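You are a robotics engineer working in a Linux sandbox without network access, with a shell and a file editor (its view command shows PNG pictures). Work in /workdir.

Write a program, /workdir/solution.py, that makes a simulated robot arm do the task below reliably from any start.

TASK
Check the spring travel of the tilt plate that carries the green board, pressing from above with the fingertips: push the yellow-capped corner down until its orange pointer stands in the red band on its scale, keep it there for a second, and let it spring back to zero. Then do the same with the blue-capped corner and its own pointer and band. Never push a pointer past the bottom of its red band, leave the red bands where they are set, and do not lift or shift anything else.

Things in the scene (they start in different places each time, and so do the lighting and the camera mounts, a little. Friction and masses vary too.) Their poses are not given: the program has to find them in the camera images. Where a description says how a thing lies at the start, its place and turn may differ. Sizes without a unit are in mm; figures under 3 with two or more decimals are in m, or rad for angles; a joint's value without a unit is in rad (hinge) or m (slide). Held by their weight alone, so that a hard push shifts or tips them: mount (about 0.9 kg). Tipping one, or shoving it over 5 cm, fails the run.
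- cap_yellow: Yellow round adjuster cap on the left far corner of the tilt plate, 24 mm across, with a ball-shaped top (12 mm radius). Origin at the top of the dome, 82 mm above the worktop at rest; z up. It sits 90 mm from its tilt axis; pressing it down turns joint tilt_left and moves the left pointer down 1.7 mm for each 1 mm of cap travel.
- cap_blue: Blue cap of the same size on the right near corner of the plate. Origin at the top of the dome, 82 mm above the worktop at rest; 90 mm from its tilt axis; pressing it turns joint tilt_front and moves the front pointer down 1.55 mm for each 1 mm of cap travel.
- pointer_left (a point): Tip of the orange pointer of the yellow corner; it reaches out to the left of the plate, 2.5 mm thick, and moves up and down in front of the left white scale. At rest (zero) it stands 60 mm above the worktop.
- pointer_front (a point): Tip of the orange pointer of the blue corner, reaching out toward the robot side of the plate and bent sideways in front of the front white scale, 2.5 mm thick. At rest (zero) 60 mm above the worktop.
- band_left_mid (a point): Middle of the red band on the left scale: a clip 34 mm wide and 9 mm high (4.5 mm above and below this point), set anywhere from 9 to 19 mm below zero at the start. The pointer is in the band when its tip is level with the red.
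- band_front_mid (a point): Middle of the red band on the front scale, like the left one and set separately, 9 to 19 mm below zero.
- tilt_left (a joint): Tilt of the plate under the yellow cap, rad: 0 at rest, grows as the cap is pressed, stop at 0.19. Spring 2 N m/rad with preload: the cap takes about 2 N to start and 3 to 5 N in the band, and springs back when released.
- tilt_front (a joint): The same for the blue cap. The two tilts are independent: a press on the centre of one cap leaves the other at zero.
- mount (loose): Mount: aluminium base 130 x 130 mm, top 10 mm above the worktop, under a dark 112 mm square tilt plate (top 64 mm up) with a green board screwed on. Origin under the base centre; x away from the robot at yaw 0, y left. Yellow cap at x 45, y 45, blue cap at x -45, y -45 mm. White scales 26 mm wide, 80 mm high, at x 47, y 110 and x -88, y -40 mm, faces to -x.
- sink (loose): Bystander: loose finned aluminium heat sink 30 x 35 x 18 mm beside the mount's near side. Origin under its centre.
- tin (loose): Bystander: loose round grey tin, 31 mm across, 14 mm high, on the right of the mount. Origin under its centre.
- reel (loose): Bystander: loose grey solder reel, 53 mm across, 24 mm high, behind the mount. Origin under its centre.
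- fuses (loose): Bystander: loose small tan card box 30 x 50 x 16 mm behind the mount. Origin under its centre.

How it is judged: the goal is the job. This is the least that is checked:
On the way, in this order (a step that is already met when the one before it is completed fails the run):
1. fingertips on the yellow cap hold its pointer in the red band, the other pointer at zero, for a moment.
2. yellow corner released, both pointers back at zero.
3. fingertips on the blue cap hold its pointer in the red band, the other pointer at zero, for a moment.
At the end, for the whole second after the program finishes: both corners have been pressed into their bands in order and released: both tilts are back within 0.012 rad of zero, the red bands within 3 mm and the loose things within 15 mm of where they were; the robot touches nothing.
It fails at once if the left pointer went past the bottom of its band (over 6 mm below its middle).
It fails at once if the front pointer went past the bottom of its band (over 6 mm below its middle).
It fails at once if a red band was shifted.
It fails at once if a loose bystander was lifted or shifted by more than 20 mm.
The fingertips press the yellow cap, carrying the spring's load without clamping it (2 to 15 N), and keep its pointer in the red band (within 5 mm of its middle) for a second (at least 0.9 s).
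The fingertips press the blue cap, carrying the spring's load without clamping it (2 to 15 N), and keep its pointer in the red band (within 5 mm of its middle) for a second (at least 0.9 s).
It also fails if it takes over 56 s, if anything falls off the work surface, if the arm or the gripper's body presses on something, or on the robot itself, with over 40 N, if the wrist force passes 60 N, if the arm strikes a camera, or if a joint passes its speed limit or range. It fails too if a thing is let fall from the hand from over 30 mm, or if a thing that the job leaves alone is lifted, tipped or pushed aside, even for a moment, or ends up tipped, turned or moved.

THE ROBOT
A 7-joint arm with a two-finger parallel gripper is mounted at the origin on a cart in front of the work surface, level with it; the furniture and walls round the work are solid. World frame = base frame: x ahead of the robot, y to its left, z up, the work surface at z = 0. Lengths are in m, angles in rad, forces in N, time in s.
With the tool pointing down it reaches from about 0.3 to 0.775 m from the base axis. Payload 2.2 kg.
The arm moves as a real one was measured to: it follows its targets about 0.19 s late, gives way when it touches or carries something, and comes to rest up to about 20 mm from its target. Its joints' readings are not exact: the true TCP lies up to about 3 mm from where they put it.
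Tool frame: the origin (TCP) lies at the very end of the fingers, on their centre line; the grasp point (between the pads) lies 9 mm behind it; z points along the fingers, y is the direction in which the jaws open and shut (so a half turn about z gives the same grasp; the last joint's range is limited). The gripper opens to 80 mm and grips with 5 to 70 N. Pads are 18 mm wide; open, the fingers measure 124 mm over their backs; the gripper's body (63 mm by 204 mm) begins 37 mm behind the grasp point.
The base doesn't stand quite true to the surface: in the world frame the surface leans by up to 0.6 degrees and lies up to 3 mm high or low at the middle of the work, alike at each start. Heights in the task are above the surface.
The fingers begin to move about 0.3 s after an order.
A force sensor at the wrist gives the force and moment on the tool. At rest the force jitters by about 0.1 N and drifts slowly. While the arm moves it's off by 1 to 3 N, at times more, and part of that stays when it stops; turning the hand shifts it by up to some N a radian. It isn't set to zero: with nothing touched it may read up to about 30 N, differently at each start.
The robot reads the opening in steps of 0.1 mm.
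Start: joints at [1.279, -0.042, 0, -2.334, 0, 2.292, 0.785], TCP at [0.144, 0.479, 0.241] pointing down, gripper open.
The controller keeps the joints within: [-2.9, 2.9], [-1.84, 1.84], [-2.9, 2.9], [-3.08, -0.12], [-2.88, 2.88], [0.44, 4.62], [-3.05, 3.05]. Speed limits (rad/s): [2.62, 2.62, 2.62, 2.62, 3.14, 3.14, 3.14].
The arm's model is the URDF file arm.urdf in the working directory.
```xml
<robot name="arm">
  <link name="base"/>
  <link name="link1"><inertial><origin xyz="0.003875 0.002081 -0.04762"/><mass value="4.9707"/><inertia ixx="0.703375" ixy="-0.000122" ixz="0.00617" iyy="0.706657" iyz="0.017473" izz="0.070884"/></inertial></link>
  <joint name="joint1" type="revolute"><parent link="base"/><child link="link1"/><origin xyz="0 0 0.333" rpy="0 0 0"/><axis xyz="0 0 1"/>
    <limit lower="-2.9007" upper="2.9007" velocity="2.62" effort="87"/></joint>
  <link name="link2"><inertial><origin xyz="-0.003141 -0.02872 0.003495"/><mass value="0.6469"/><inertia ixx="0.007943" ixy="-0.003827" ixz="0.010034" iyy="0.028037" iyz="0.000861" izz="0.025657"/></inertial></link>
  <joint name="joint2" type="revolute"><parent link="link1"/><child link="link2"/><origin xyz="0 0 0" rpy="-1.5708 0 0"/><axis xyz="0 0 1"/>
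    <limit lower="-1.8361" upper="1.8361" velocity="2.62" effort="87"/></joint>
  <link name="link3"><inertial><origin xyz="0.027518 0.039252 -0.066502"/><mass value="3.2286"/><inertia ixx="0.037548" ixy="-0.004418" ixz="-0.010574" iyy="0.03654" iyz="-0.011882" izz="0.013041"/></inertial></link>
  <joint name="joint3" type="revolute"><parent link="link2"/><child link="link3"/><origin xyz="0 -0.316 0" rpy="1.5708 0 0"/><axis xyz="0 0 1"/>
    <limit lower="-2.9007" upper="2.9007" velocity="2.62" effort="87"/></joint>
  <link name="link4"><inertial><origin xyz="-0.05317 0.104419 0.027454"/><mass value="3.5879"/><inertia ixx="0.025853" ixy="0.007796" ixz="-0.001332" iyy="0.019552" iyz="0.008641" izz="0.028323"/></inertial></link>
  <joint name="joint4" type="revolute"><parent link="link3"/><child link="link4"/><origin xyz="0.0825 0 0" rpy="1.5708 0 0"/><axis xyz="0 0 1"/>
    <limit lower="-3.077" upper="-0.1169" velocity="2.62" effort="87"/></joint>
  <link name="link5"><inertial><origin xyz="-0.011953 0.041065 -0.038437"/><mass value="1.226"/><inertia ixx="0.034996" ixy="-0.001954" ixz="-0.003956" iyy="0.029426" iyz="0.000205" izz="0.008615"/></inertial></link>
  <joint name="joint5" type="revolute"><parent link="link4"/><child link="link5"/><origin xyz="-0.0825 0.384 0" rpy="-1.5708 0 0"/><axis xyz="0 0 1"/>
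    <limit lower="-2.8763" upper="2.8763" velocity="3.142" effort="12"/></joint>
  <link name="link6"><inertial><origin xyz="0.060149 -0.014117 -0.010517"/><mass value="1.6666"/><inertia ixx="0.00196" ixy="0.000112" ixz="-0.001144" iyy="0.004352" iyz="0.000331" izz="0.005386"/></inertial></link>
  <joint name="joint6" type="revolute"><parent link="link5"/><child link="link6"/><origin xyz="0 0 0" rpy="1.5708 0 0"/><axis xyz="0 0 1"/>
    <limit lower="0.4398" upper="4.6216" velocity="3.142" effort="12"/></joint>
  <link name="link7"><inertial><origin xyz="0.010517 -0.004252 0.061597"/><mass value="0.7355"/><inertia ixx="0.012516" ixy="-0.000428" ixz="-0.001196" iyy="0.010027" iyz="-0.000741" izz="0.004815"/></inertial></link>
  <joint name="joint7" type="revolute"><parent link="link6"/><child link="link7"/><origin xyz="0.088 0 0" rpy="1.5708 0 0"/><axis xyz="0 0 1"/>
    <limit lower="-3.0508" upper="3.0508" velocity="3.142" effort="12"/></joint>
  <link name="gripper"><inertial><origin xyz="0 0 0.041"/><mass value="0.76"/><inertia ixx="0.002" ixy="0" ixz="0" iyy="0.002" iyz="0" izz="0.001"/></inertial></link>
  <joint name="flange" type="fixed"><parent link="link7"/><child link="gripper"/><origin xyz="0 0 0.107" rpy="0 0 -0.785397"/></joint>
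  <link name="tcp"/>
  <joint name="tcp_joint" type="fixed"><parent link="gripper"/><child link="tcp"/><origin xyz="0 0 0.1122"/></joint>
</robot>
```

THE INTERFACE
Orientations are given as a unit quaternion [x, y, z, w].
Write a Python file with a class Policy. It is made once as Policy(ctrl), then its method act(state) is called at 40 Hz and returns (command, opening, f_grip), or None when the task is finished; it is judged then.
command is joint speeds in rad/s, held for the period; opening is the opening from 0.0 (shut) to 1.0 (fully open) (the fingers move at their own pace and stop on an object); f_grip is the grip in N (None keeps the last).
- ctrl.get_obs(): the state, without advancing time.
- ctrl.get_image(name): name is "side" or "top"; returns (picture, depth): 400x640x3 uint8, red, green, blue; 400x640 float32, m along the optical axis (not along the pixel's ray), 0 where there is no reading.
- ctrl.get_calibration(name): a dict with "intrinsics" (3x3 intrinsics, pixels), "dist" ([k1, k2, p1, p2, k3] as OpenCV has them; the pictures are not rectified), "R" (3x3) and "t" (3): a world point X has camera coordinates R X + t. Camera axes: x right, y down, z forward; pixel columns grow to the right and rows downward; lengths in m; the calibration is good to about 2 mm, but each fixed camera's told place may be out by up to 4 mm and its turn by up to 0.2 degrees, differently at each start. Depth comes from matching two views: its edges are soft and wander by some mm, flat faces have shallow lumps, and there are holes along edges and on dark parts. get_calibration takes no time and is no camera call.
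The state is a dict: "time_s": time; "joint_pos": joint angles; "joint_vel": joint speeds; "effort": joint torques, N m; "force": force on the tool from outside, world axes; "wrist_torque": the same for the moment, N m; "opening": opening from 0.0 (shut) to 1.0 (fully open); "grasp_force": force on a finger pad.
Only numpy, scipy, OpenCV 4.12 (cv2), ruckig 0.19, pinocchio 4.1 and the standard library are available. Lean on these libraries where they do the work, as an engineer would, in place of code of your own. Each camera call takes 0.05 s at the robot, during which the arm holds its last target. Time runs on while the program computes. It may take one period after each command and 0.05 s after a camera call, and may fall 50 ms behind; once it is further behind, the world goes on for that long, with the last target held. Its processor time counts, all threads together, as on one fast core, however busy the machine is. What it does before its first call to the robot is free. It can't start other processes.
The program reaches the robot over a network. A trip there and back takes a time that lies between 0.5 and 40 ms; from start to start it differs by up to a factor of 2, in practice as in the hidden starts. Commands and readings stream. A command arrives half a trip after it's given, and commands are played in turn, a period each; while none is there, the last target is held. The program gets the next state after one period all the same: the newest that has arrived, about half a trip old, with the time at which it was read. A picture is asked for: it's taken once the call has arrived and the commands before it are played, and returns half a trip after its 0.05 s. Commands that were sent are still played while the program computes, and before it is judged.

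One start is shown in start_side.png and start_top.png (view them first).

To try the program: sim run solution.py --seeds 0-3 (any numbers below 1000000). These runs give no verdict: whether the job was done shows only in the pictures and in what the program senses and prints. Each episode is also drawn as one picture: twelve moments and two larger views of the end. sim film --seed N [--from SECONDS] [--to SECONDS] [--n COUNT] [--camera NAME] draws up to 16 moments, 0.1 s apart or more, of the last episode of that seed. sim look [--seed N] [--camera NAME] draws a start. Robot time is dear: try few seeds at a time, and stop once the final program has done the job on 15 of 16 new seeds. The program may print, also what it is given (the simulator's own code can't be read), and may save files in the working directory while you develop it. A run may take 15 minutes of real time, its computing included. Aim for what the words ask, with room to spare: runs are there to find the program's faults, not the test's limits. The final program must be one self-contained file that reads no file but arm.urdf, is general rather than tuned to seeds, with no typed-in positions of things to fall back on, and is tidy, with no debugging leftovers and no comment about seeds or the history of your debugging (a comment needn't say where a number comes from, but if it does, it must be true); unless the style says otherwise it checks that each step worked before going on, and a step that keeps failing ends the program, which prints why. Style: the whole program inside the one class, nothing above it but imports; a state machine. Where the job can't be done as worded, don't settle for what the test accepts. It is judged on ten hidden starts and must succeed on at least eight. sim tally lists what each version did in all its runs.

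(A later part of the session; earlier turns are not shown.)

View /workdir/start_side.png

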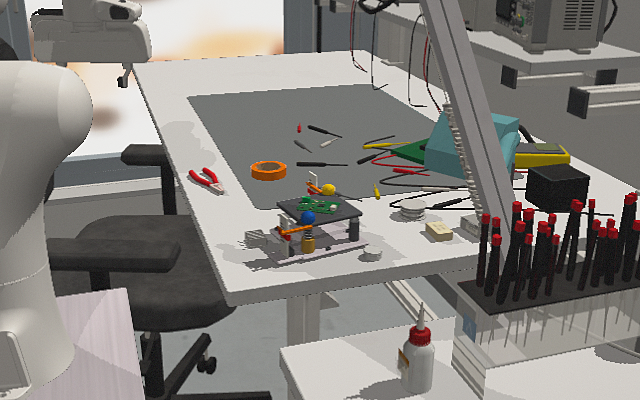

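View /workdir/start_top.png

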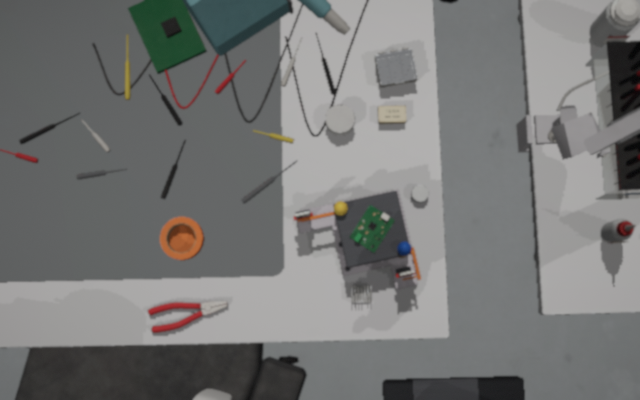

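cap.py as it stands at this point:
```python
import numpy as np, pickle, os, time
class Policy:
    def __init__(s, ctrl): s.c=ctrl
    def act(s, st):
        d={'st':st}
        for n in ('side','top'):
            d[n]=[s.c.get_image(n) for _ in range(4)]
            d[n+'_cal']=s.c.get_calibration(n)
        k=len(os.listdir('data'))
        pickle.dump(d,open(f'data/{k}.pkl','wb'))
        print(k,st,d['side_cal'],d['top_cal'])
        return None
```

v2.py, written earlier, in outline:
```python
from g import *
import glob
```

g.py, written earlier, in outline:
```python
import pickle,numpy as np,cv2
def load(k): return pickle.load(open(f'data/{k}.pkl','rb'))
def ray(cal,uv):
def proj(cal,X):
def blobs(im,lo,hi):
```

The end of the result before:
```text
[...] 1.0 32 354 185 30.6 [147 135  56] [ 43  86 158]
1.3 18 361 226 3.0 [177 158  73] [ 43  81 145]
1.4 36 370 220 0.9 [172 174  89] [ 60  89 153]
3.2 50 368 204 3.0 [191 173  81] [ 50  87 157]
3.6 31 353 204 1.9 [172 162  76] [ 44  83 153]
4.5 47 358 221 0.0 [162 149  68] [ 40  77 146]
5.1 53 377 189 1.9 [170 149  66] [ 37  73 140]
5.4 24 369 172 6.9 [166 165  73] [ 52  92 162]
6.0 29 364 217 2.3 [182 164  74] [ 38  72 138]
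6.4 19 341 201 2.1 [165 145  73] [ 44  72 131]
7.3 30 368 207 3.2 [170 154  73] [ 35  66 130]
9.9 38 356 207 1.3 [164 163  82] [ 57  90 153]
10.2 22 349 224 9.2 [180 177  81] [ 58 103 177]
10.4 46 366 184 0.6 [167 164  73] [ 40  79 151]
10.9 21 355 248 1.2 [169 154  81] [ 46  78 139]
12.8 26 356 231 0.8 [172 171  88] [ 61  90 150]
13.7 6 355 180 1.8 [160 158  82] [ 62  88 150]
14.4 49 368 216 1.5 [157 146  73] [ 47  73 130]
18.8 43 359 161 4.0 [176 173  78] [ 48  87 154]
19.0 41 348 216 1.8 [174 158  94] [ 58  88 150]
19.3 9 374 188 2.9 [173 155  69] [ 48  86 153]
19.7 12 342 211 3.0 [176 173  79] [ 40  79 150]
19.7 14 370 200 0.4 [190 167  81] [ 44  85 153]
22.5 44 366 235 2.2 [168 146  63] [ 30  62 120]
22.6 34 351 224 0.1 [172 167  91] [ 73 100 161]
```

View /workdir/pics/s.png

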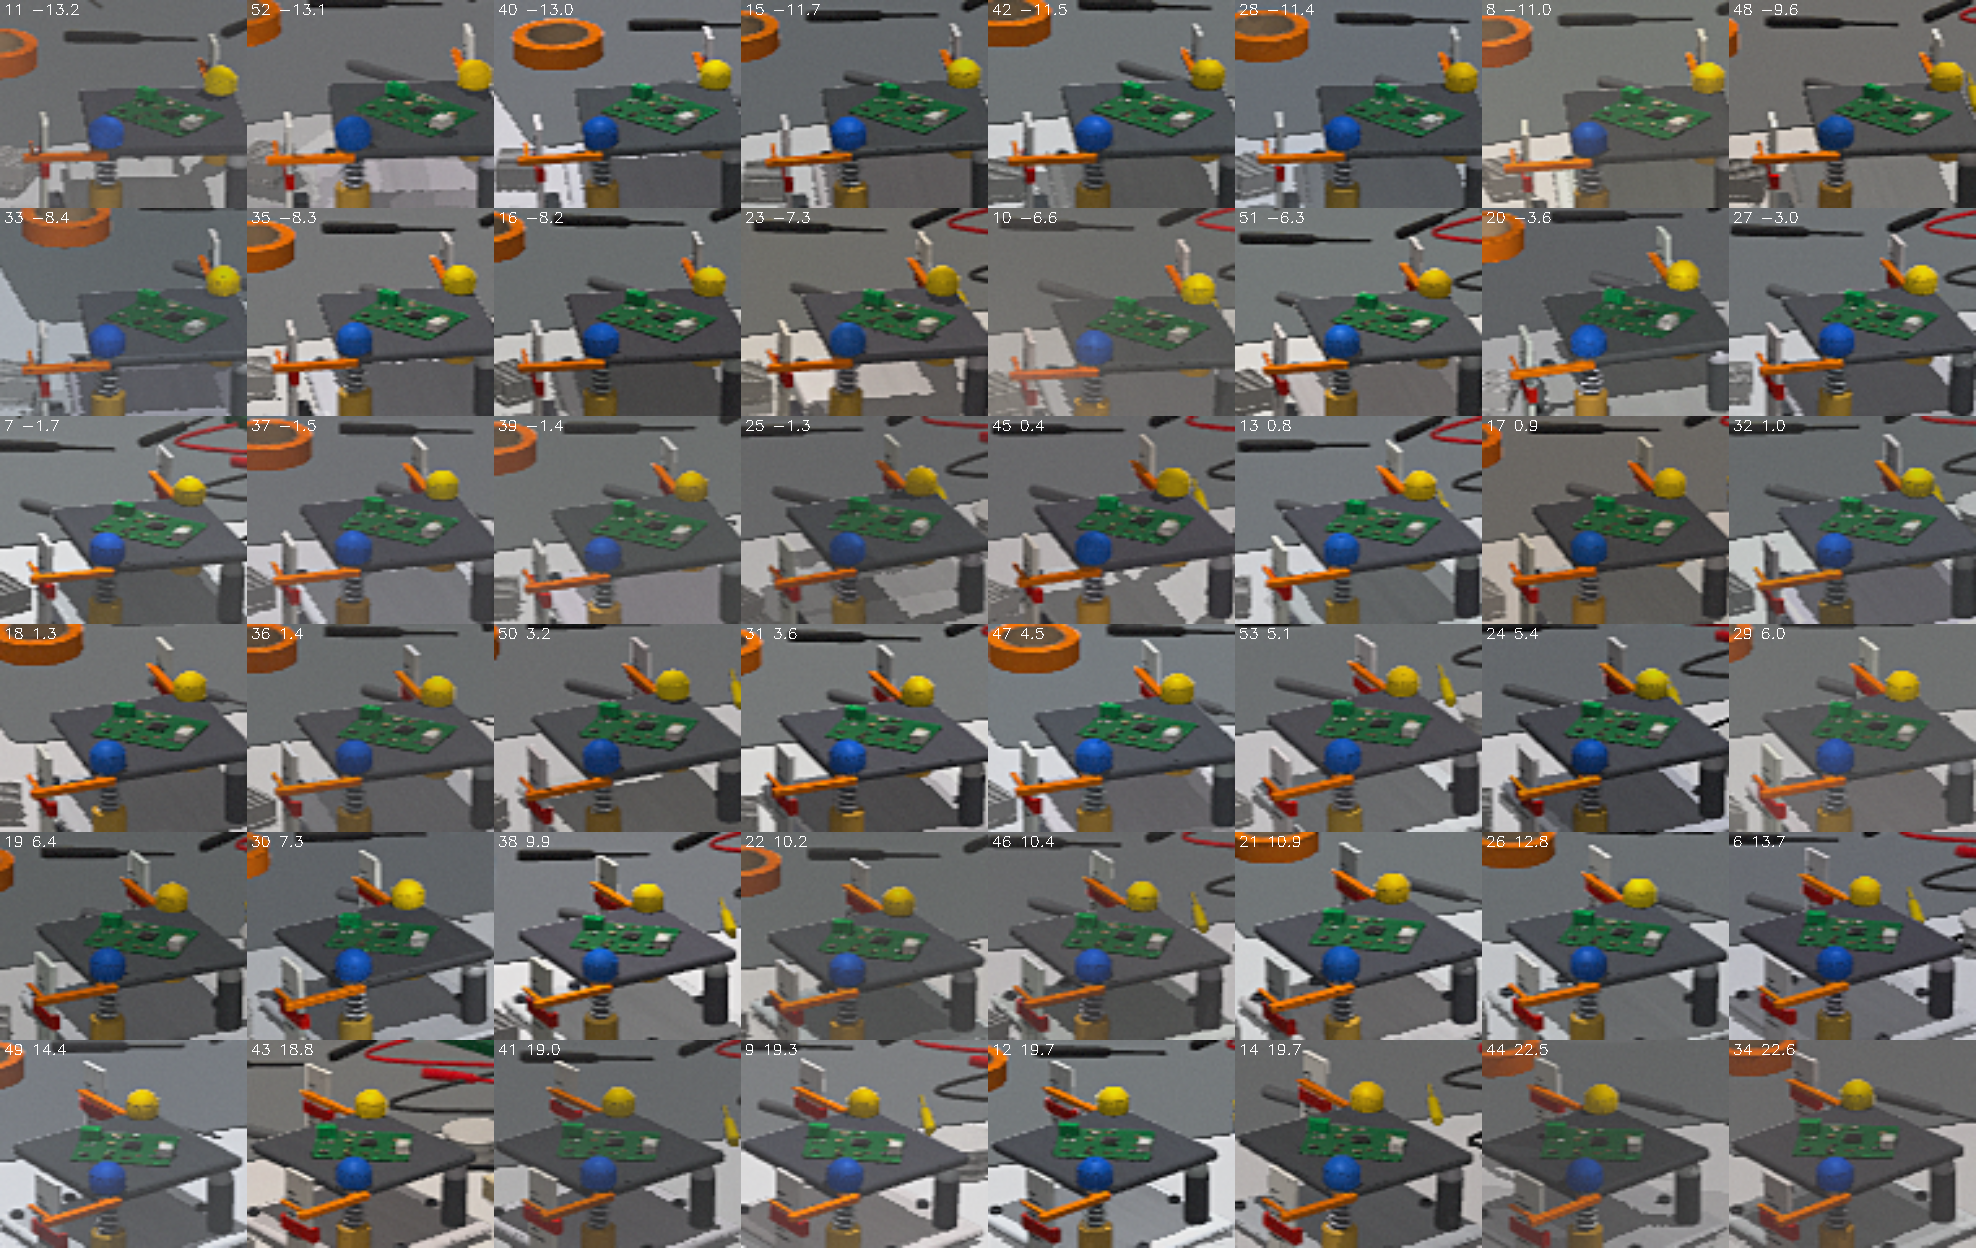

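```bash
cd /workdir; cat > cap.py <<'E'
import pickle
class Policy:
    def __init__(s, ctrl): s.c=ctrl
    def act(s, st):
        d={'st':st}
        for n in ('side','top'):
            d[n]=[s.c.get_image(n) for _ in range(2)]
            d[n+'_cal']=s.c.get_calibration(n)
        pickle.dump(d,open(f"data/n{abs(st['force'][0]):.5f}.pkl",'wb'))
E
sim run cap.py --seeds 44,43,11,52,10,32,22,45 | tail -3; k=6; for f in data/n*; do mv $f data/$k.pkl; k=$((k+1)); done; ls data
cat > v3.py <<'E'
from v2 import *
d=pickle.load(open('exp/e1_0.5744.pkl','rb'));L=d['log']; t=np.array([l['time_s'] for l in L]); A=lambda k:np.array([l[k] for l in L])
q=A('joint_pos');qt=A('qt'); qd=np.array([np.interp(t-.19,t,qt[:,j]) for j in range(7)]).T
cv2.imwrite('pics/p.png',plot([(f'j{j+1}',t,np.c_[np.clip(qd[:,j]-q[:,j],-.02,.02),0.003*np.sign(np.round(np.gradient(qd[:,j]),6))]) for j in range(7)],H=150))
E
python3 v3.py
```

View /workdir/pics/p.png

```text
seed 45: ran (1.5 s)
  peaks (forces smoothed over 0.04 s; joint_speed as a share of its limit): {'wrist_N': 0.03, 'joint_speed': 0.0}
8 run
0.pkl
1.pkl
10.pkl
11.pkl
12.pkl
13.pkl
2.pkl
3.pkl
4.pkl
5.pkl
6.pkl
7.pkl
8.pkl
9.pkl
```

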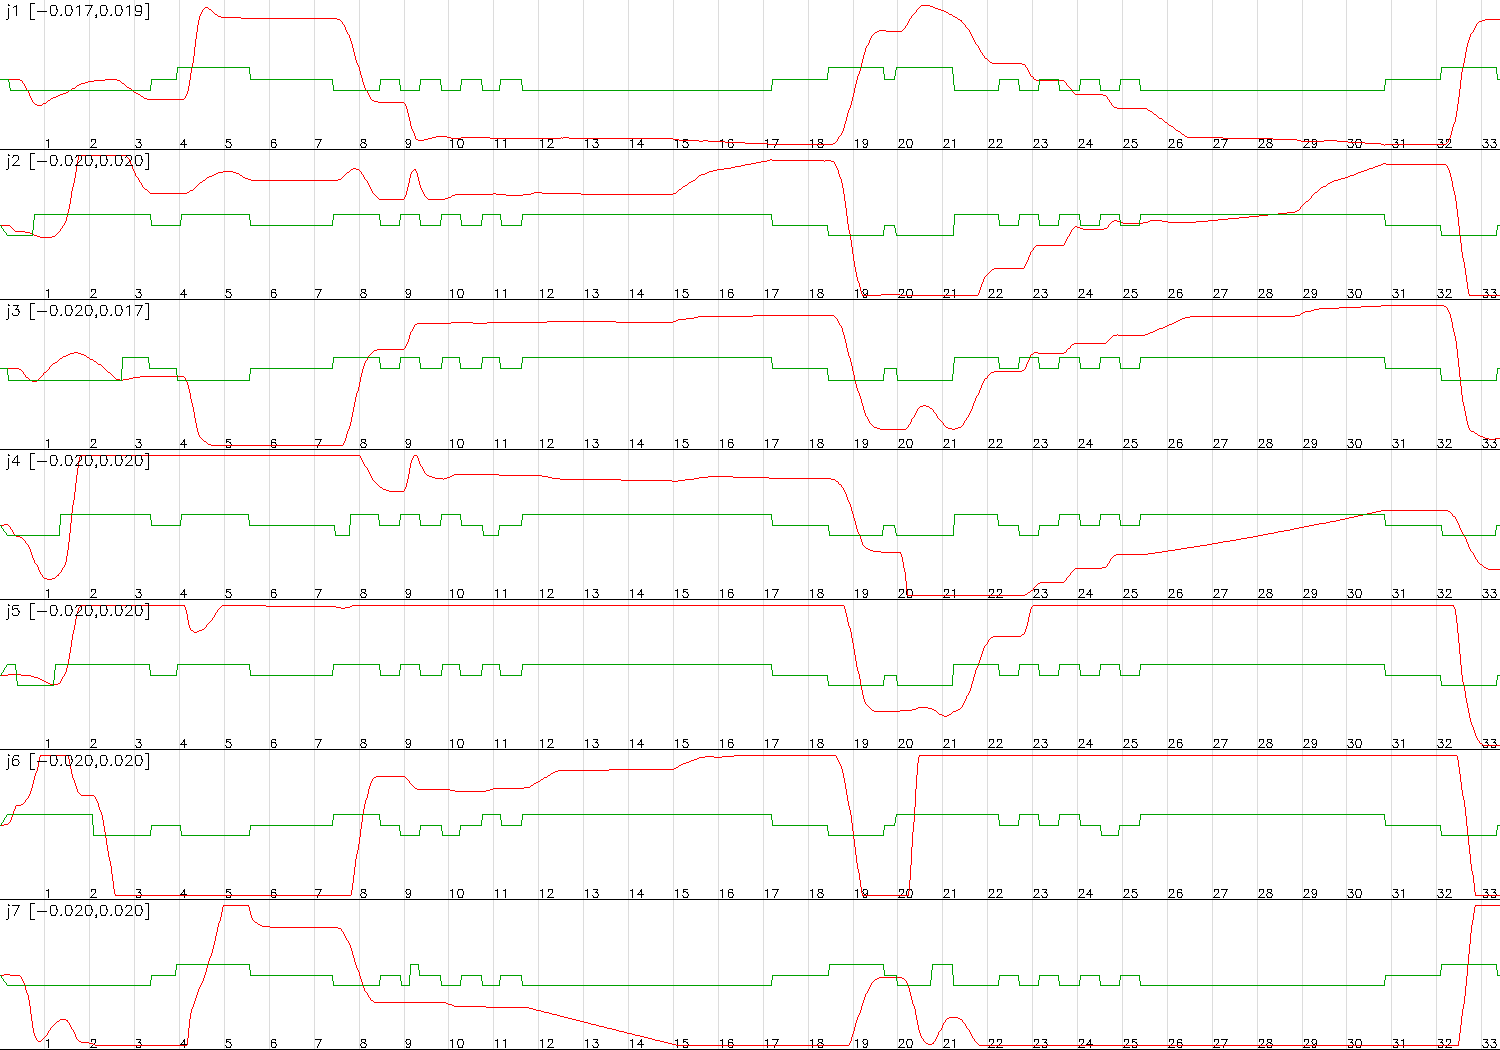

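```bash
cd /workdir; cat > m.py <<'E'
from g import *
from scipy.optimize import least_squares
S=6
G0=dict(lx=39.,lw=2.5,lh=2.,ly1=100.,ltw=1.5,lty=118.,ltx=40., fy=-60.,fw=2.5,fh=2.,fx0=-42.,fx1=-98.,ftx=-95.,ftw=1.25,fty=-35.,bt=3.,bx=0.,st=1.5,blur=.6)
C8=np.array([[i,j,k] for i in(0,1) for j in(0,1) for k in(0,1)])
ang=np.linspace(0,2*np.pi,24,endpoint=False); ring=np.c_[np.cos(ang),np.sin(ang),0*ang]
CAP=np.vstack([ring*12*np.cos(e)+[0,0,70+12*np.sin(e)] for e in np.linspace(0,np.pi/2,8)]+[ring*12+[0,0,64]])
def box(x0,x1,y0,y1,z0,z1,l):
    P=np.array([x0,y0,z0])+C8*[x1-x0,y1-y0,z1-z0]
    return [(P,l),(P[C8[:,1]==0],l and l+1),(P[C8[:,2]==1],l and l+2)]
def parts(g,bl,bf):
    def scale(x,y,b,l): 
        z=60-b
        return box(x+g['bx']-g['bt'],x+g['bx']+g['bt'],y-17,y+17,z-4.5,z+4.5,l)+box(x-g['st'],x+g['st'],y-13,y+13,z+4.5,80,0)
    return (scale(47,110,bl,1)+box(g['ltx']-g['ltw'],g['ltx']+g['ltw'],g['ly1'],g['lty'],58.75,61.25,4)+box(g['lx']-g['lw'],g['lx']+g['lw'],50,g['ly1'],60-g['lh'],60+g['lh'],4)
      +box(-56,56,-56,56,58,64,0)+[(CAP+[45,45,0],7),(CAP+[-45,-45,0],8)]+scale(-88,-40,bf,9)
      +box(g['ftx']-g['ftw'],g['ftx']+g['ftw'],g['fy'],g['fty'],58.75,61.25,12)+box(g['fx1'],g['fx0'],g['fy']-g['fw'],g['fy']+g['fw'],60-g['fh'],60+g['fh'],12))
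def pr(cal,pose,P):
    c,s=np.cos(pose[3]/100),np.sin(pose[3]/100); X=(P@np.array([[c,s,0],[-s,c,0],[0,0,1]])+pose[:3])/1e3
    X=X@cal['R'].T+cal['t']; x=X[:,:2]/X[:,2:]; x=x*(1+cal['dist'][0]*(x**2).sum(1))[:,None]; K=cal['intrinsics']
    return x*K[0,0]+K[:2,2]
def cover(cal,pose,ps,roi,blur,NL=15):
    u,v,w,h=roi; lab=np.zeros((h*S,w*S),np.uint8)
    for P,l in ps:
        p=((pr(cal,pose,P)-[u,v]+.5)*S-.5)*16
        cv2.fillConvexPoly(lab,cv2.convexHull(np.round(p).astype(np.int32)),int(l),8,4)
    idx=(np.arange(h*S)[:,None]//S*w+np.arange(w*S)//S)*NL+lab
    c=np.bincount(idx.ravel(),minlength=h*w*NL).reshape(h,w,NL).astype(np.float32)/S/S
    return cv2.GaussianBlur(c,(0,0),blur)
def chroma(im): 
    im=im.astype(float); return np.dstack([im[...,0]-im[...,1],im[...,1]-im[...,2]])
class View:
    def __init__(s,im,cal,pose):
        s.im,s.cal=im,cal; ps=parts(G0,9,9)+parts(G0,19,19); p=np.vstack([pr(cal,pose,P) for P,l in ps if l]); lo=p.min(0).astype(int)-5; hi=p.max(0).astype(int)+6
        s.roi=(*lo,*(hi-lo)); s.crop=im[lo[1]:hi[1],lo[0]:hi[0]]; s.y=chroma(s.crop)
        s.mask=cv2.dilate((1-cover(cal,pose,parts(G0,14,14),s.roi,.5)[...,0]>.2).astype(np.uint8),np.ones((9,7)))>0
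        r,g,b=s.crop.astype(float).transpose(2,0,1); s.mask&=~(g-np.maximum(r,b)>10)
    def res(s,pose,g,bl,bf,show=False):
        c=cover(s.cal,pose,parts(g,bl,bf),s.roi,g['blur']); A=c[s.mask].astype(float); y=s.y[s.mask]
        col=np.linalg.solve(A.T@A+.02*np.eye(15),A.T@y)
        if show: return c@col,col
        return (A@col-y).ravel()
def init(d,n):
    im=np.mean([x[0] for x in d[n]],0); cal=d[n+'_cal']; r,g,b=im.transpose(2,0,1); T=r+g+b+30
    def bl(f):
        n_,l,s,c=cv2.connectedComponentsWithStats(cv2.morphologyEx(f.astype(np.uint8),cv2.MORPH_OPEN,cv2.getStructuringElement(2,(7,7)))); o,rr=ray(cal,c[1:]); return o+rr*(.073-o[2])/rr[:,2:]
    B=bl((b-np.maximum(r,g))/T>.1); Y=bl(((np.minimum(r,g)-b)/T>.13)&(g>.75*r))
    _,b,y=min((abs(np.linalg.norm(b-y)-.1273),tuple(b),tuple(y)) for b in B for y in Y); b=np.array(b);y=np.array(y)
    return im,cal,np.r_[(b+y)[:2]*500,0,(np.arctan2(*(y-b)[1::-1])-np.pi/4)*100]
def gn(f,x,st,n=8):
    x=np.array(x,float); r=f(x)
    for i in range(n):
        J=np.array([(f(x+e)-f(x-e))/2 for e in np.diag(st)]).T; w=1/np.sqrt(1+(r/20)**2)
        dx=-np.linalg.solve(J.T@(J*w[:,None])+30*np.eye(len(x)),J.T@(r*w))*st; x+=dx; r=f(x)
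    return x
def vis(c): return np.clip(np.dstack([128-c[...,1]*.8,128+0*c[...,0]+c[...,1]*.4-c[...,0]*.4,128+c[...,0]*.8]),0,255).astype(np.uint8)
if __name__=='__main__':
    V=[];X=[]
    for k in range(14):
        d=load(k); _,_,pt=init(d,'top'); im,cal,p=init(d,'side'); p[3]=pt[3]; V.append(View(im,cal,p)); X.append(np.r_[p,14,14])
    g=dict(G0); keys=list(g)
    for it in range(5):
        for k,v in enumerate(V):
            X[k][[0,1,3,4,5]]=gn(lambda x:v.res(np.r_[x[:2],0,x[2]],g,x[3],x[4]),X[k][[0,1,3,4,5]],np.array([.4,.8,.4,.5,.5]),4)
        f=lambda p:np.concatenate([v.res(x[:4],dict(zip(keys,p)),x[4],x[5]) for v,x in zip(V,X)])
        p=gn(f,[g[k] for k in keys],np.array([.4]*(len(keys)-1)+[.05]),2); g=dict(zip(keys,p)); print(f(p).std(),{k:round(float(v),2) for k,v in g.items()})
    print(np.array(X).round(1)); pickle.dump((g,X),open('fit.pkl','wb'))
    rows=[]
    for k in np.argsort([x[3] for x in X])[[0,4,8,11,13]]:
        v,x=V[k],X[k]; m,col=v.res(x[:4],g,x[4],x[5],True); a=np.vstack([v.crop[...,::-1].astype(np.uint8),vis(v.y),vis(m)]); a=cv2.resize(a,None,fx=5,fy=5,interpolation=0); rows.append(np.pad(a,((0,1400-a.shape[0]),(0,0),(0,0))))
    print(col.round()); cv2.imwrite('pics/s.png',np.hstack(rows))
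E
time OMP_NUM_THREADS=1 python3 m.py
```

View /workdir/pics/s.png

```text
15.553612990120625 {'lx': 39.72, 'lw': 2.68, 'lh': 2.04, 'ly1': 100.23, 'ltw': 2.46, 'lty': 118.1, 'ltx': 40.46, 'fy': -59.56, 'fw': 2.48, 'fh': 2.01, 'fx0': -44.74, 'fx1': -99.44, 'ftx': -94.75, 'ftw': 0.92, 'fty': -32.85, 'bt': 3.26, 'bx': 0.72, 'st': 0.77, 'blur': 0.44}
14.737683638550457 {'lx': 40.04, 'lw': 2.6, 'lh': 1.85, 'ly1': 100.62, 'ltw': 2.62, 'lty': 118.1, 'ltx': 40.67, 'fy': -59.62, 'fw': 2.57, 'fh': 2.0, 'fx0': -45.62, 'fx1': -100.57, 'ftx': -94.79, 'ftw': 0.97, 'fty': -32.56, 'bt': 3.19, 'bx': 1.1, 'st': 0.31, 'blur': 0.34}
14.60593938196214 {'lx': 40.17, 'lw': 2.59, 'lh': 1.75, 'ly1': 100.91, 'ltw': 2.63, 'lty': 118.1, 'ltx': 40.78, 'fy': -59.64, 'fw': 2.6, 'fh': 1.99, 'fx0': -45.73, 'fx1': -100.92, 'ftx': -94.88, 'ftw': 1.01, 'fty': -32.6, 'bt': 2.95, 'bx': 1.34, 'st': 0.03, 'blur': 0.27}
14.43408836597653 {'lx': 40.15, 'lw': 2.55, 'lh': 1.75, 'ly1': 100.4, 'ltw': 2.63, 'lty': 118.07, 'ltx': 40.84, 'fy': -59.65, 'fw': 2.6, 'fh': 1.98, 'fx0': -45.77, 'fx1': -101.06, 'ftx': -94.94, 'ftw': 1.05, 'fty': -32.62, 'bt': 2.73, 'bx': 1.52, 'st': -0.04, 'blur': 0.17}
14.259051603364362 {'lx': 40.12, 'lw': 2.53, 'lh': 1.79, 'ly1': 100.31, 'ltw': 2.64, 'lty': 118.01, 'ltx': 40.85, 'fy': -59.7, 'fw': 2.57, 'fh': 1.99, 'fx0': -45.82, 'fx1': -101.09, 'ftx': -94.98, 'ftw': 1.04, 'fty': -32.68, 'bt': 2.63, 'bx': 1.62, 'st': -0.23, 'blur': 0.16}
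[[520.4 220.9   0.   13.3  15.4  18.5]
 [476.5 244.3   0.  -23.1  12.9  19.1]
 [485.5 205.7   0.   36.6  16.5  11.9]
 [520.2 242.9   0.  -18.7  16.1  14.2]
 [496.1 264.9   0.   -8.8  18.   11.3]
 [514.1 234.2   0.  -17.2  14.2  13.4]
 [521.5 227.8   0.  -24.    7.4  17.6]
 [542.2 228.3   0.  -14.8  16.1  17.3]
 [493.6 250.2   0.   17.3  13.1  14.4]
 [549.6 226.3   0.   -4.1  14.7  18.3]
 [542.7 241.2   0.   -1.2  17.3  12.9]
 [578.7 221.4   0.   29.3  13.8  18.5]
 [456.5 220.6   0.   38.1  11.2  17.4]
 [525.  271.7   0.  -22.4  14.   17. ]]
[[ -0.  -1.]
 [ 45.   1.]
 [ 78.   1.]
 [ 39.  36.]
 [ 45.  25.]
 [  0.   0.]
 [ 99.  75.]
 [ 24.  90.]
 [-16. -41.]
 [ 39.   1.]
 [ 75.   2.]
 [ 43.   2.]
 [ 40.  16.]
 [ 64.  36.]
 [101.  73.]]

real	0m19.615s
user	0m19.362s
sys	0m0.280s
```

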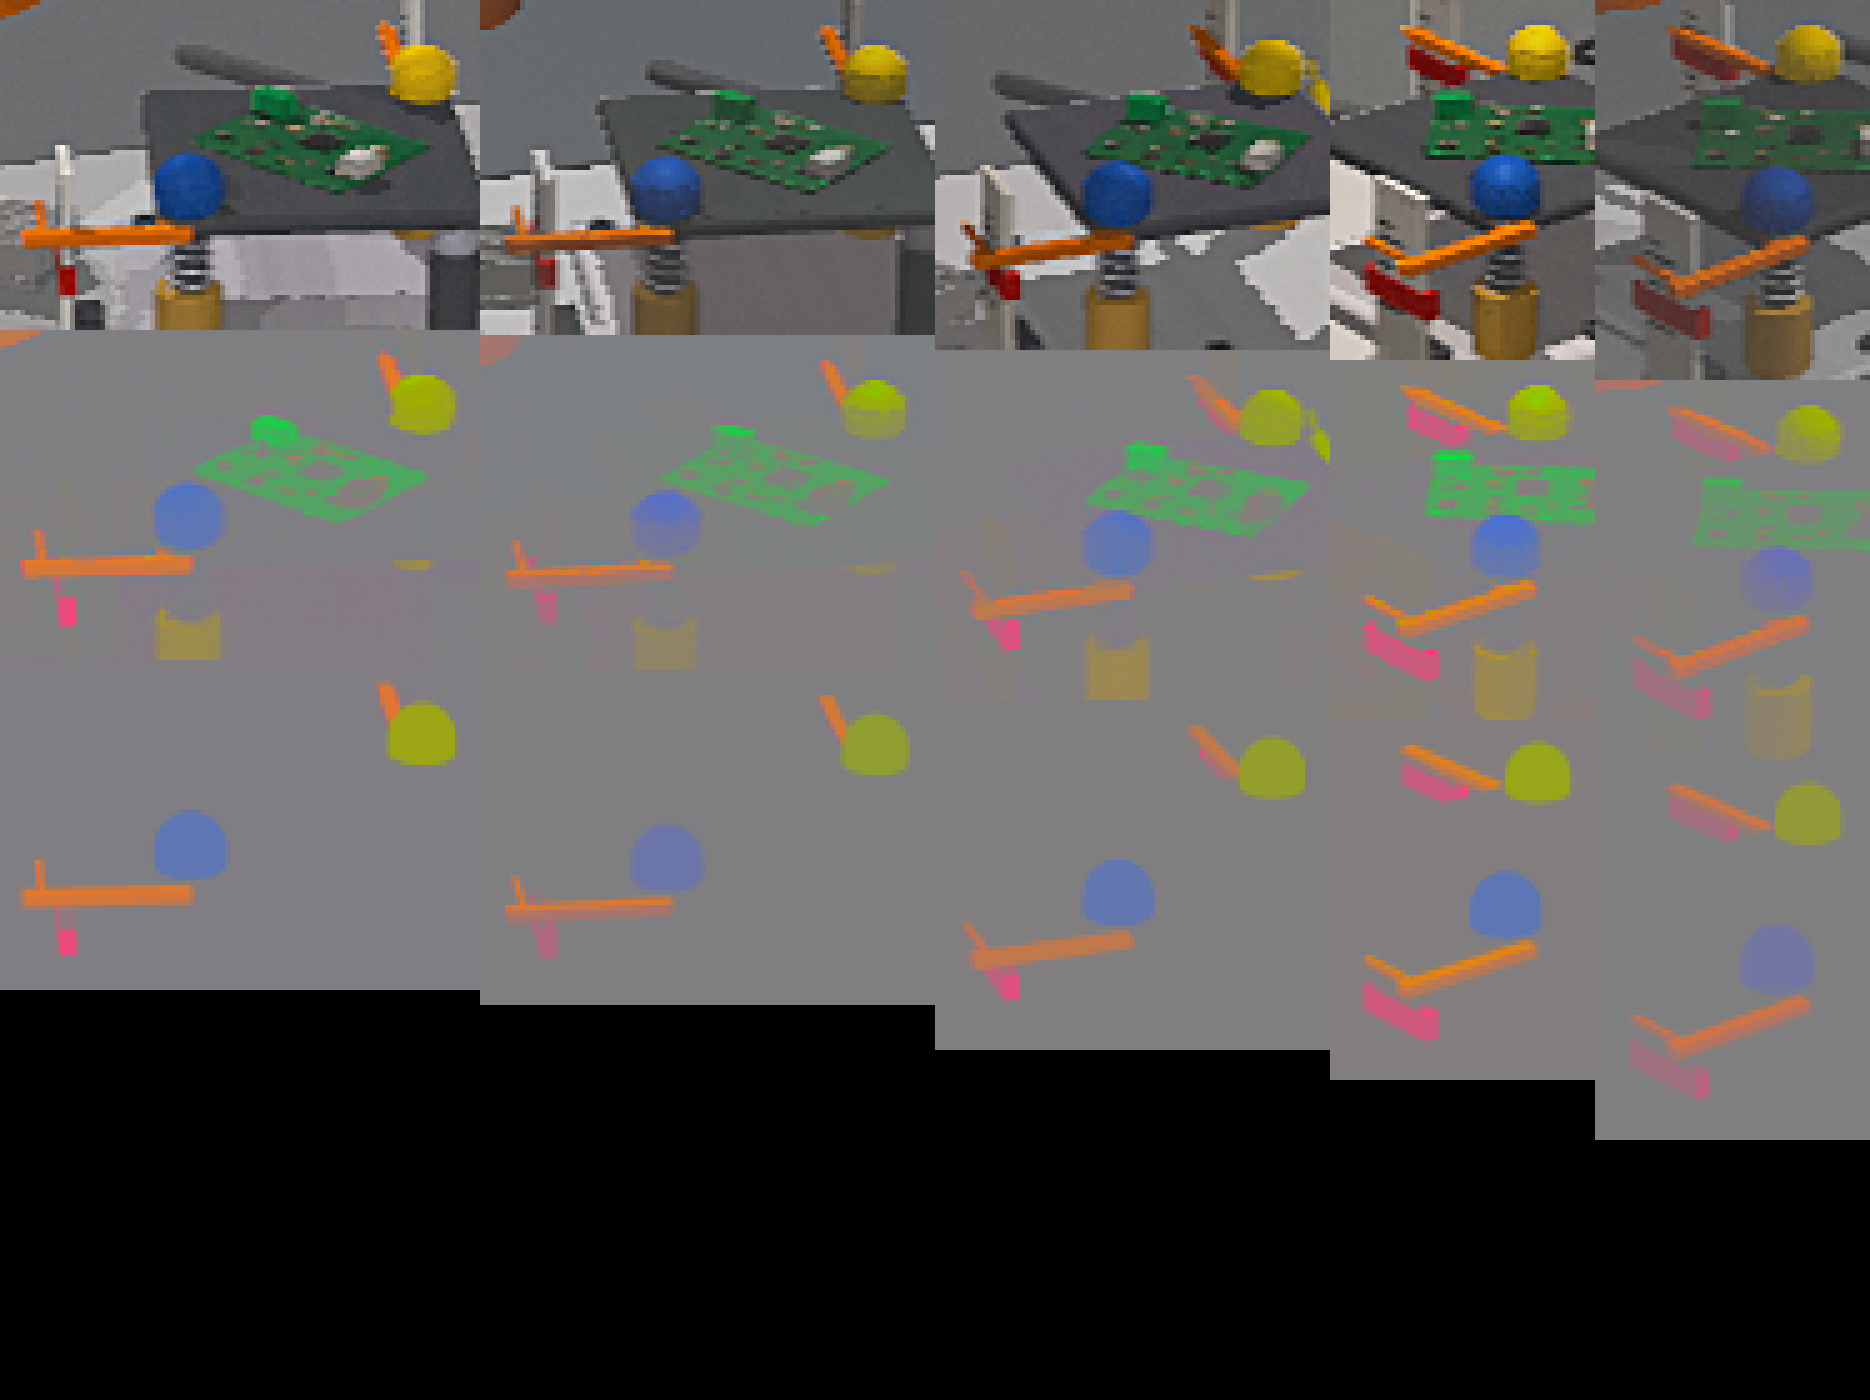

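```bash
cd /workdir; cat > m2.py <<'E'
from m import *
import m
G=dict(lx=40.,lw=2.5,lh=2.,ly1=100.,ltw=2.,lty=118.,ltx=40.5, fy=-60.,fw=2.5,fh=2.,fx0=-45.,fx1=-101.,ftx=-95.,ftw=1.,fty=-32.,b0=-2.,b1=3.,s0=-.5,s1=2.5,bw=17.,cr=10.,cz=70.,R=12.,lz=60.,fz=60.)
def cap(g,c,l):
    sph=lambda e0:np.vstack([ring*g['R']*np.cos(e)+[0,0,g['cz']+g['R']*np.sin(e)] for e in np.linspace(e0,np.pi/2,9)])+c
    return [(np.vstack([ring*g['cr']+[0,0,z] for z in(64,70)])+c,l),(sph(-.52),l),(sph(.35),l+1),(sph(.9),l+2)]
def parts(g,bl,bf):
    if g is m.G0: g=G
    def scale(x,y,b,l): 
        z=60-b; w=g['bw']
        return box(x+g['b0'],x+g['b1'],y-w,y+w,z-4.5,z+4.5,l)+box(x+g['s0'],x+g['s1'],y-13,y+13,z+4.5,80,0)
    return (scale(47,110,bl,1)+box(g['ltx']-g['ltw'],g['ltx']+g['ltw'],g['ly1'],g['lty'],58.75,61.25,4)[::2]+box(g['lx']-g['lw'],g['lx']+g['lw'],50,g['ly1'],g['lz']-g['lh'],g['lz']+g['lh'],4)[::2]
      +box(-56,56,-56,56,58,64,0)[:1]+cap(g,[45,45,0],15)+cap(g,[-45,-45,0],18)+scale(-88,-40,bf,9)
      +box(g['ftx']-g['ftw'],g['ftx']+g['ftw'],g['fy'],g['fty'],58.75,61.25,12)+box(g['fx1'],g['fx0'],g['fy']-g['fw'],g['fy']+g['fw'],g['fz']-g['fh'],g['fz']+g['fh'],12))
m.parts=parts; cov0=m.cover; m.cover=lambda a,b,c,d,e:cov0(a,b,c,d,e,21)
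def res(s,pose,g,bl,bf,show=False):
    c=m.cover(s.cal,pose,parts(g,bl,bf),s.roi,.35); A=c[s.mask].astype(float); y=s.y[s.mask]
    col=np.linalg.solve(A.T@A+.02*np.eye(21),A.T@y)
    if show: return c@col,col
    return (A@col-y).ravel()
if __name__=='__main__':
    V=[];X=[]
    for k in range(14):
        d=load(k); _,_,pt=init(d,'top'); im,cal,p=init(d,'side'); p[3]=pt[3]
        o=-cal['R'].T@cal['t']*1e3; r=p[:3]+[0,0,73]-o; p[:3]+=r*((pt[:2]-p[:2])@r[:2])/(r[:2]@r[:2])
        V.append(View(im,cal,p)); X.append(np.r_[p,14,14,pt[3]])
    g=dict(G); keys=list(g); I=[0,2,3,4,5]
    for it in range(7):
        for k,v in enumerate(V):
            X[k][I]=gn(lambda x:res(v,np.r_[x[0],X[k][1],x[1:3]],g,x[3],x[4]),X[k][I],np.array([.4,.4,.4,.5,.5]),4)
        f=lambda p:np.concatenate([res(v,x[:4],dict(zip(keys,p)),x[4],x[5]) for v,x in zip(V,X)])
        p=gn(f,[g[k] for k in keys],np.array([.4]*(len(keys))),2); g=dict(zip(keys,p)); print(f(p).std(),{k:round(float(v),2) for k,v in g.items()})
    np.set_printoptions(suppress=True); print(np.array(X).round(1)); pickle.dump((g,X),open('fit.pkl','wb'))
    rows=[]
    for k in np.argsort([x[3] for x in X])[[1,8,11,13]]:
        v,x=V[k],X[k]; mm,col=res(v,x[:4],g,x[4],x[5],True); o=[]
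        for c in([45,90,56],[-80,-50,52]):
            u,w=(pr(v.cal,x[:4],np.array([c]))[0]-v.roi[:2]).astype(int); cut=lambda a:np.pad(a,((20,20),(20,20),(0,0)))[w+7:w+33,u+4:u+36]
            o+= [cut(v.crop[...,::-1].astype(np.uint8)),cut(vis(v.y)),cut(vis(mm))]
        rows.append(cv2.resize(np.hstack(o),None,fx=10,fy=10,interpolation=0))
    cv2.imwrite('pics/s.png',np.vstack(rows))
E
time OMP_NUM_THREADS=1 python3 m2.py
```

View /workdir/pics/s.png

```text
11.191192042008101 {'lx': 40.27, 'lw': 2.6, 'lh': 1.95, 'ly1': 100.27, 'ltw': 2.54, 'lty': 119.09, 'ltx': 40.94, 'fy': -59.48, 'fw': 2.61, 'fh': 1.96, 'fx0': -45.46, 'fx1': -100.96, 'ftx': -94.92, 'ftw': 1.01, 'fty': -31.99, 'b0': -1.58, 'b1': 4.1, 's0': -0.28, 's1': 3.39, 'bw': 16.79, 'cr': 9.02, 'cz': 70.11, 'R': 11.71, 'lz': 60.17, 'fz': 60.1}
10.21983944409471 {'lx': 40.67, 'lw': 2.66, 'lh': 1.9, 'ly1': 101.08, 'ltw': 2.61, 'lty': 119.35, 'ltx': 41.11, 'fy': -59.34, 'fw': 2.56, 'fh': 1.99, 'fx0': -45.52, 'fx1': -101.03, 'ftx': -94.91, 'ftw': 1.0, 'fty': -32.16, 'b0': -1.27, 'b1': 4.42, 's0': -0.24, 's1': 3.87, 'bw': 16.76, 'cr': 8.31, 'cz': 70.1, 'R': 11.7, 'lz': 59.93, 'fz': 60.04}
10.105802912854845 {'lx': 40.92, 'lw': 2.69, 'lh': 1.86, 'ly1': 101.03, 'ltw': 2.63, 'lty': 119.46, 'ltx': 41.24, 'fy': -59.42, 'fw': 2.55, 'fh': 1.98, 'fx0': -45.56, 'fx1': -101.03, 'ftx': -94.88, 'ftw': 1.01, 'fty': -32.1, 'b0': -1.16, 'b1': 4.46, 's0': -0.23, 's1': 4.01, 'bw': 16.77, 'cr': 8.31, 'cz': 70.1, 'R': 11.7, 'lz': 59.81, 'fz': 60.09}
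10.011433881353044 {'lx': 41.04, 'lw': 2.69, 'lh': 1.85, 'ly1': 101.35, 'ltw': 2.58, 'lty': 119.51, 'ltx': 41.3, 'fy': -59.4, 'fw': 2.55, 'fh': 1.99, 'fx0': -45.55, 'fx1': -101.03, 'ftx': -94.85, 'ftw': 0.99, 'fty': -32.07, 'b0': -1.13, 'b1': 4.49, 's0': -0.16, 's1': 4.14, 'bw': 16.75, 'cr': 8.31, 'cz': 70.1, 'R': 11.7, 'lz': 59.75, 'fz': 60.1}
9.993530213439849 {'lx': 41.09, 'lw': 2.68, 'lh': 1.85, 'ly1': 101.35, 'ltw': 2.59, 'lty': 119.56, 'ltx': 41.36, 'fy': -59.39, 'fw': 2.54, 'fh': 1.99, 'fx0': -45.54, 'fx1': -101.01, 'ftx': -94.84, 'ftw': 0.98, 'fty': -32.03, 'b0': -1.11, 'b1': 4.48, 's0': -0.14, 's1': 4.21, 'bw': 16.73, 'cr': 8.31, 'cz': 70.11, 'R': 11.7, 'lz': 59.74, 'fz': 60.1}
9.993506294524803 {'lx': 41.23, 'lw': 2.7, 'lh': 1.88, 'ly1': 101.97, 'ltw': 2.57, 'lty': 119.56, 'ltx': 41.37, 'fy': -59.39, 'fw': 2.54, 'fh': 1.99, 'fx0': -45.53, 'fx1': -101.0, 'ftx': -94.83, 'ftw': 0.99, 'fty': -32.05, 'b0': -1.07, 'b1': 4.49, 's0': -0.14, 's1': 4.21, 'bw': 16.73, 'cr': 8.31, 'cz': 70.12, 'R': 11.7, 'lz': 59.62, 'fz': 60.12}
9.987939076055714 {'lx': 41.2, 'lw': 2.66, 'lh': 1.89, 'ly1': 102.12, 'ltw': 2.55, 'lty': 119.62, 'ltx': 41.37, 'fy': -59.37, 'fw': 2.54, 'fh': 1.99, 'fx0': -45.52, 'fx1': -101.01, 'ftx': -94.83, 'ftw': 1.0, 'fty': -32.02, 'b0': -1.02, 'b1': 4.51, 's0': -0.14, 's1': 4.23, 'bw': 16.69, 'cr': 8.31, 'cz': 70.13, 'R': 11.7, 'lz': 59.64, 'fz': 60.12}
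[[523.1 227.6  -3.8  12.9  15.8  18.6  12.9]
 [478.7 252.   -3.9 -23.5  10.4  16.4 -23.9]
 [489.6 216.9  -5.9  36.4  16.3  12.2  36.8]
 [519.2 240.9   0.8 -18.4  13.5  14.3 -18.7]
 [495.6 264.1   0.2  -8.5  17.   10.9  -8.6]
 [516.1 240.5  -3.3 -17.3  16.8  13.4 -17.9]
 [519.9 223.4   1.8 -24.    8.7  17.7 -24.7]
 [541.3 226.5   0.5 -14.8  10.9  17.7 -15.2]
 [493.9 251.2  -0.7  17.4  12.6  11.1  17.6]
 [551.4 231.9  -2.8  -4.   14.1  17.8  -4. ]
 [541.4 237.8   1.2  -1.1  16.9  12.7  -1.7]
 [583.2 231.9  -5.2  29.   13.8  18.7  30.3]
 [460.3 231.1  -5.4  37.8  10.7  17.8  38. ]
 [522.4 264.7   2.8 -22.4  14.   11.1 -22.9]]

real	0m43.682s
user	0m43.427s
sys	0m0.291s
```

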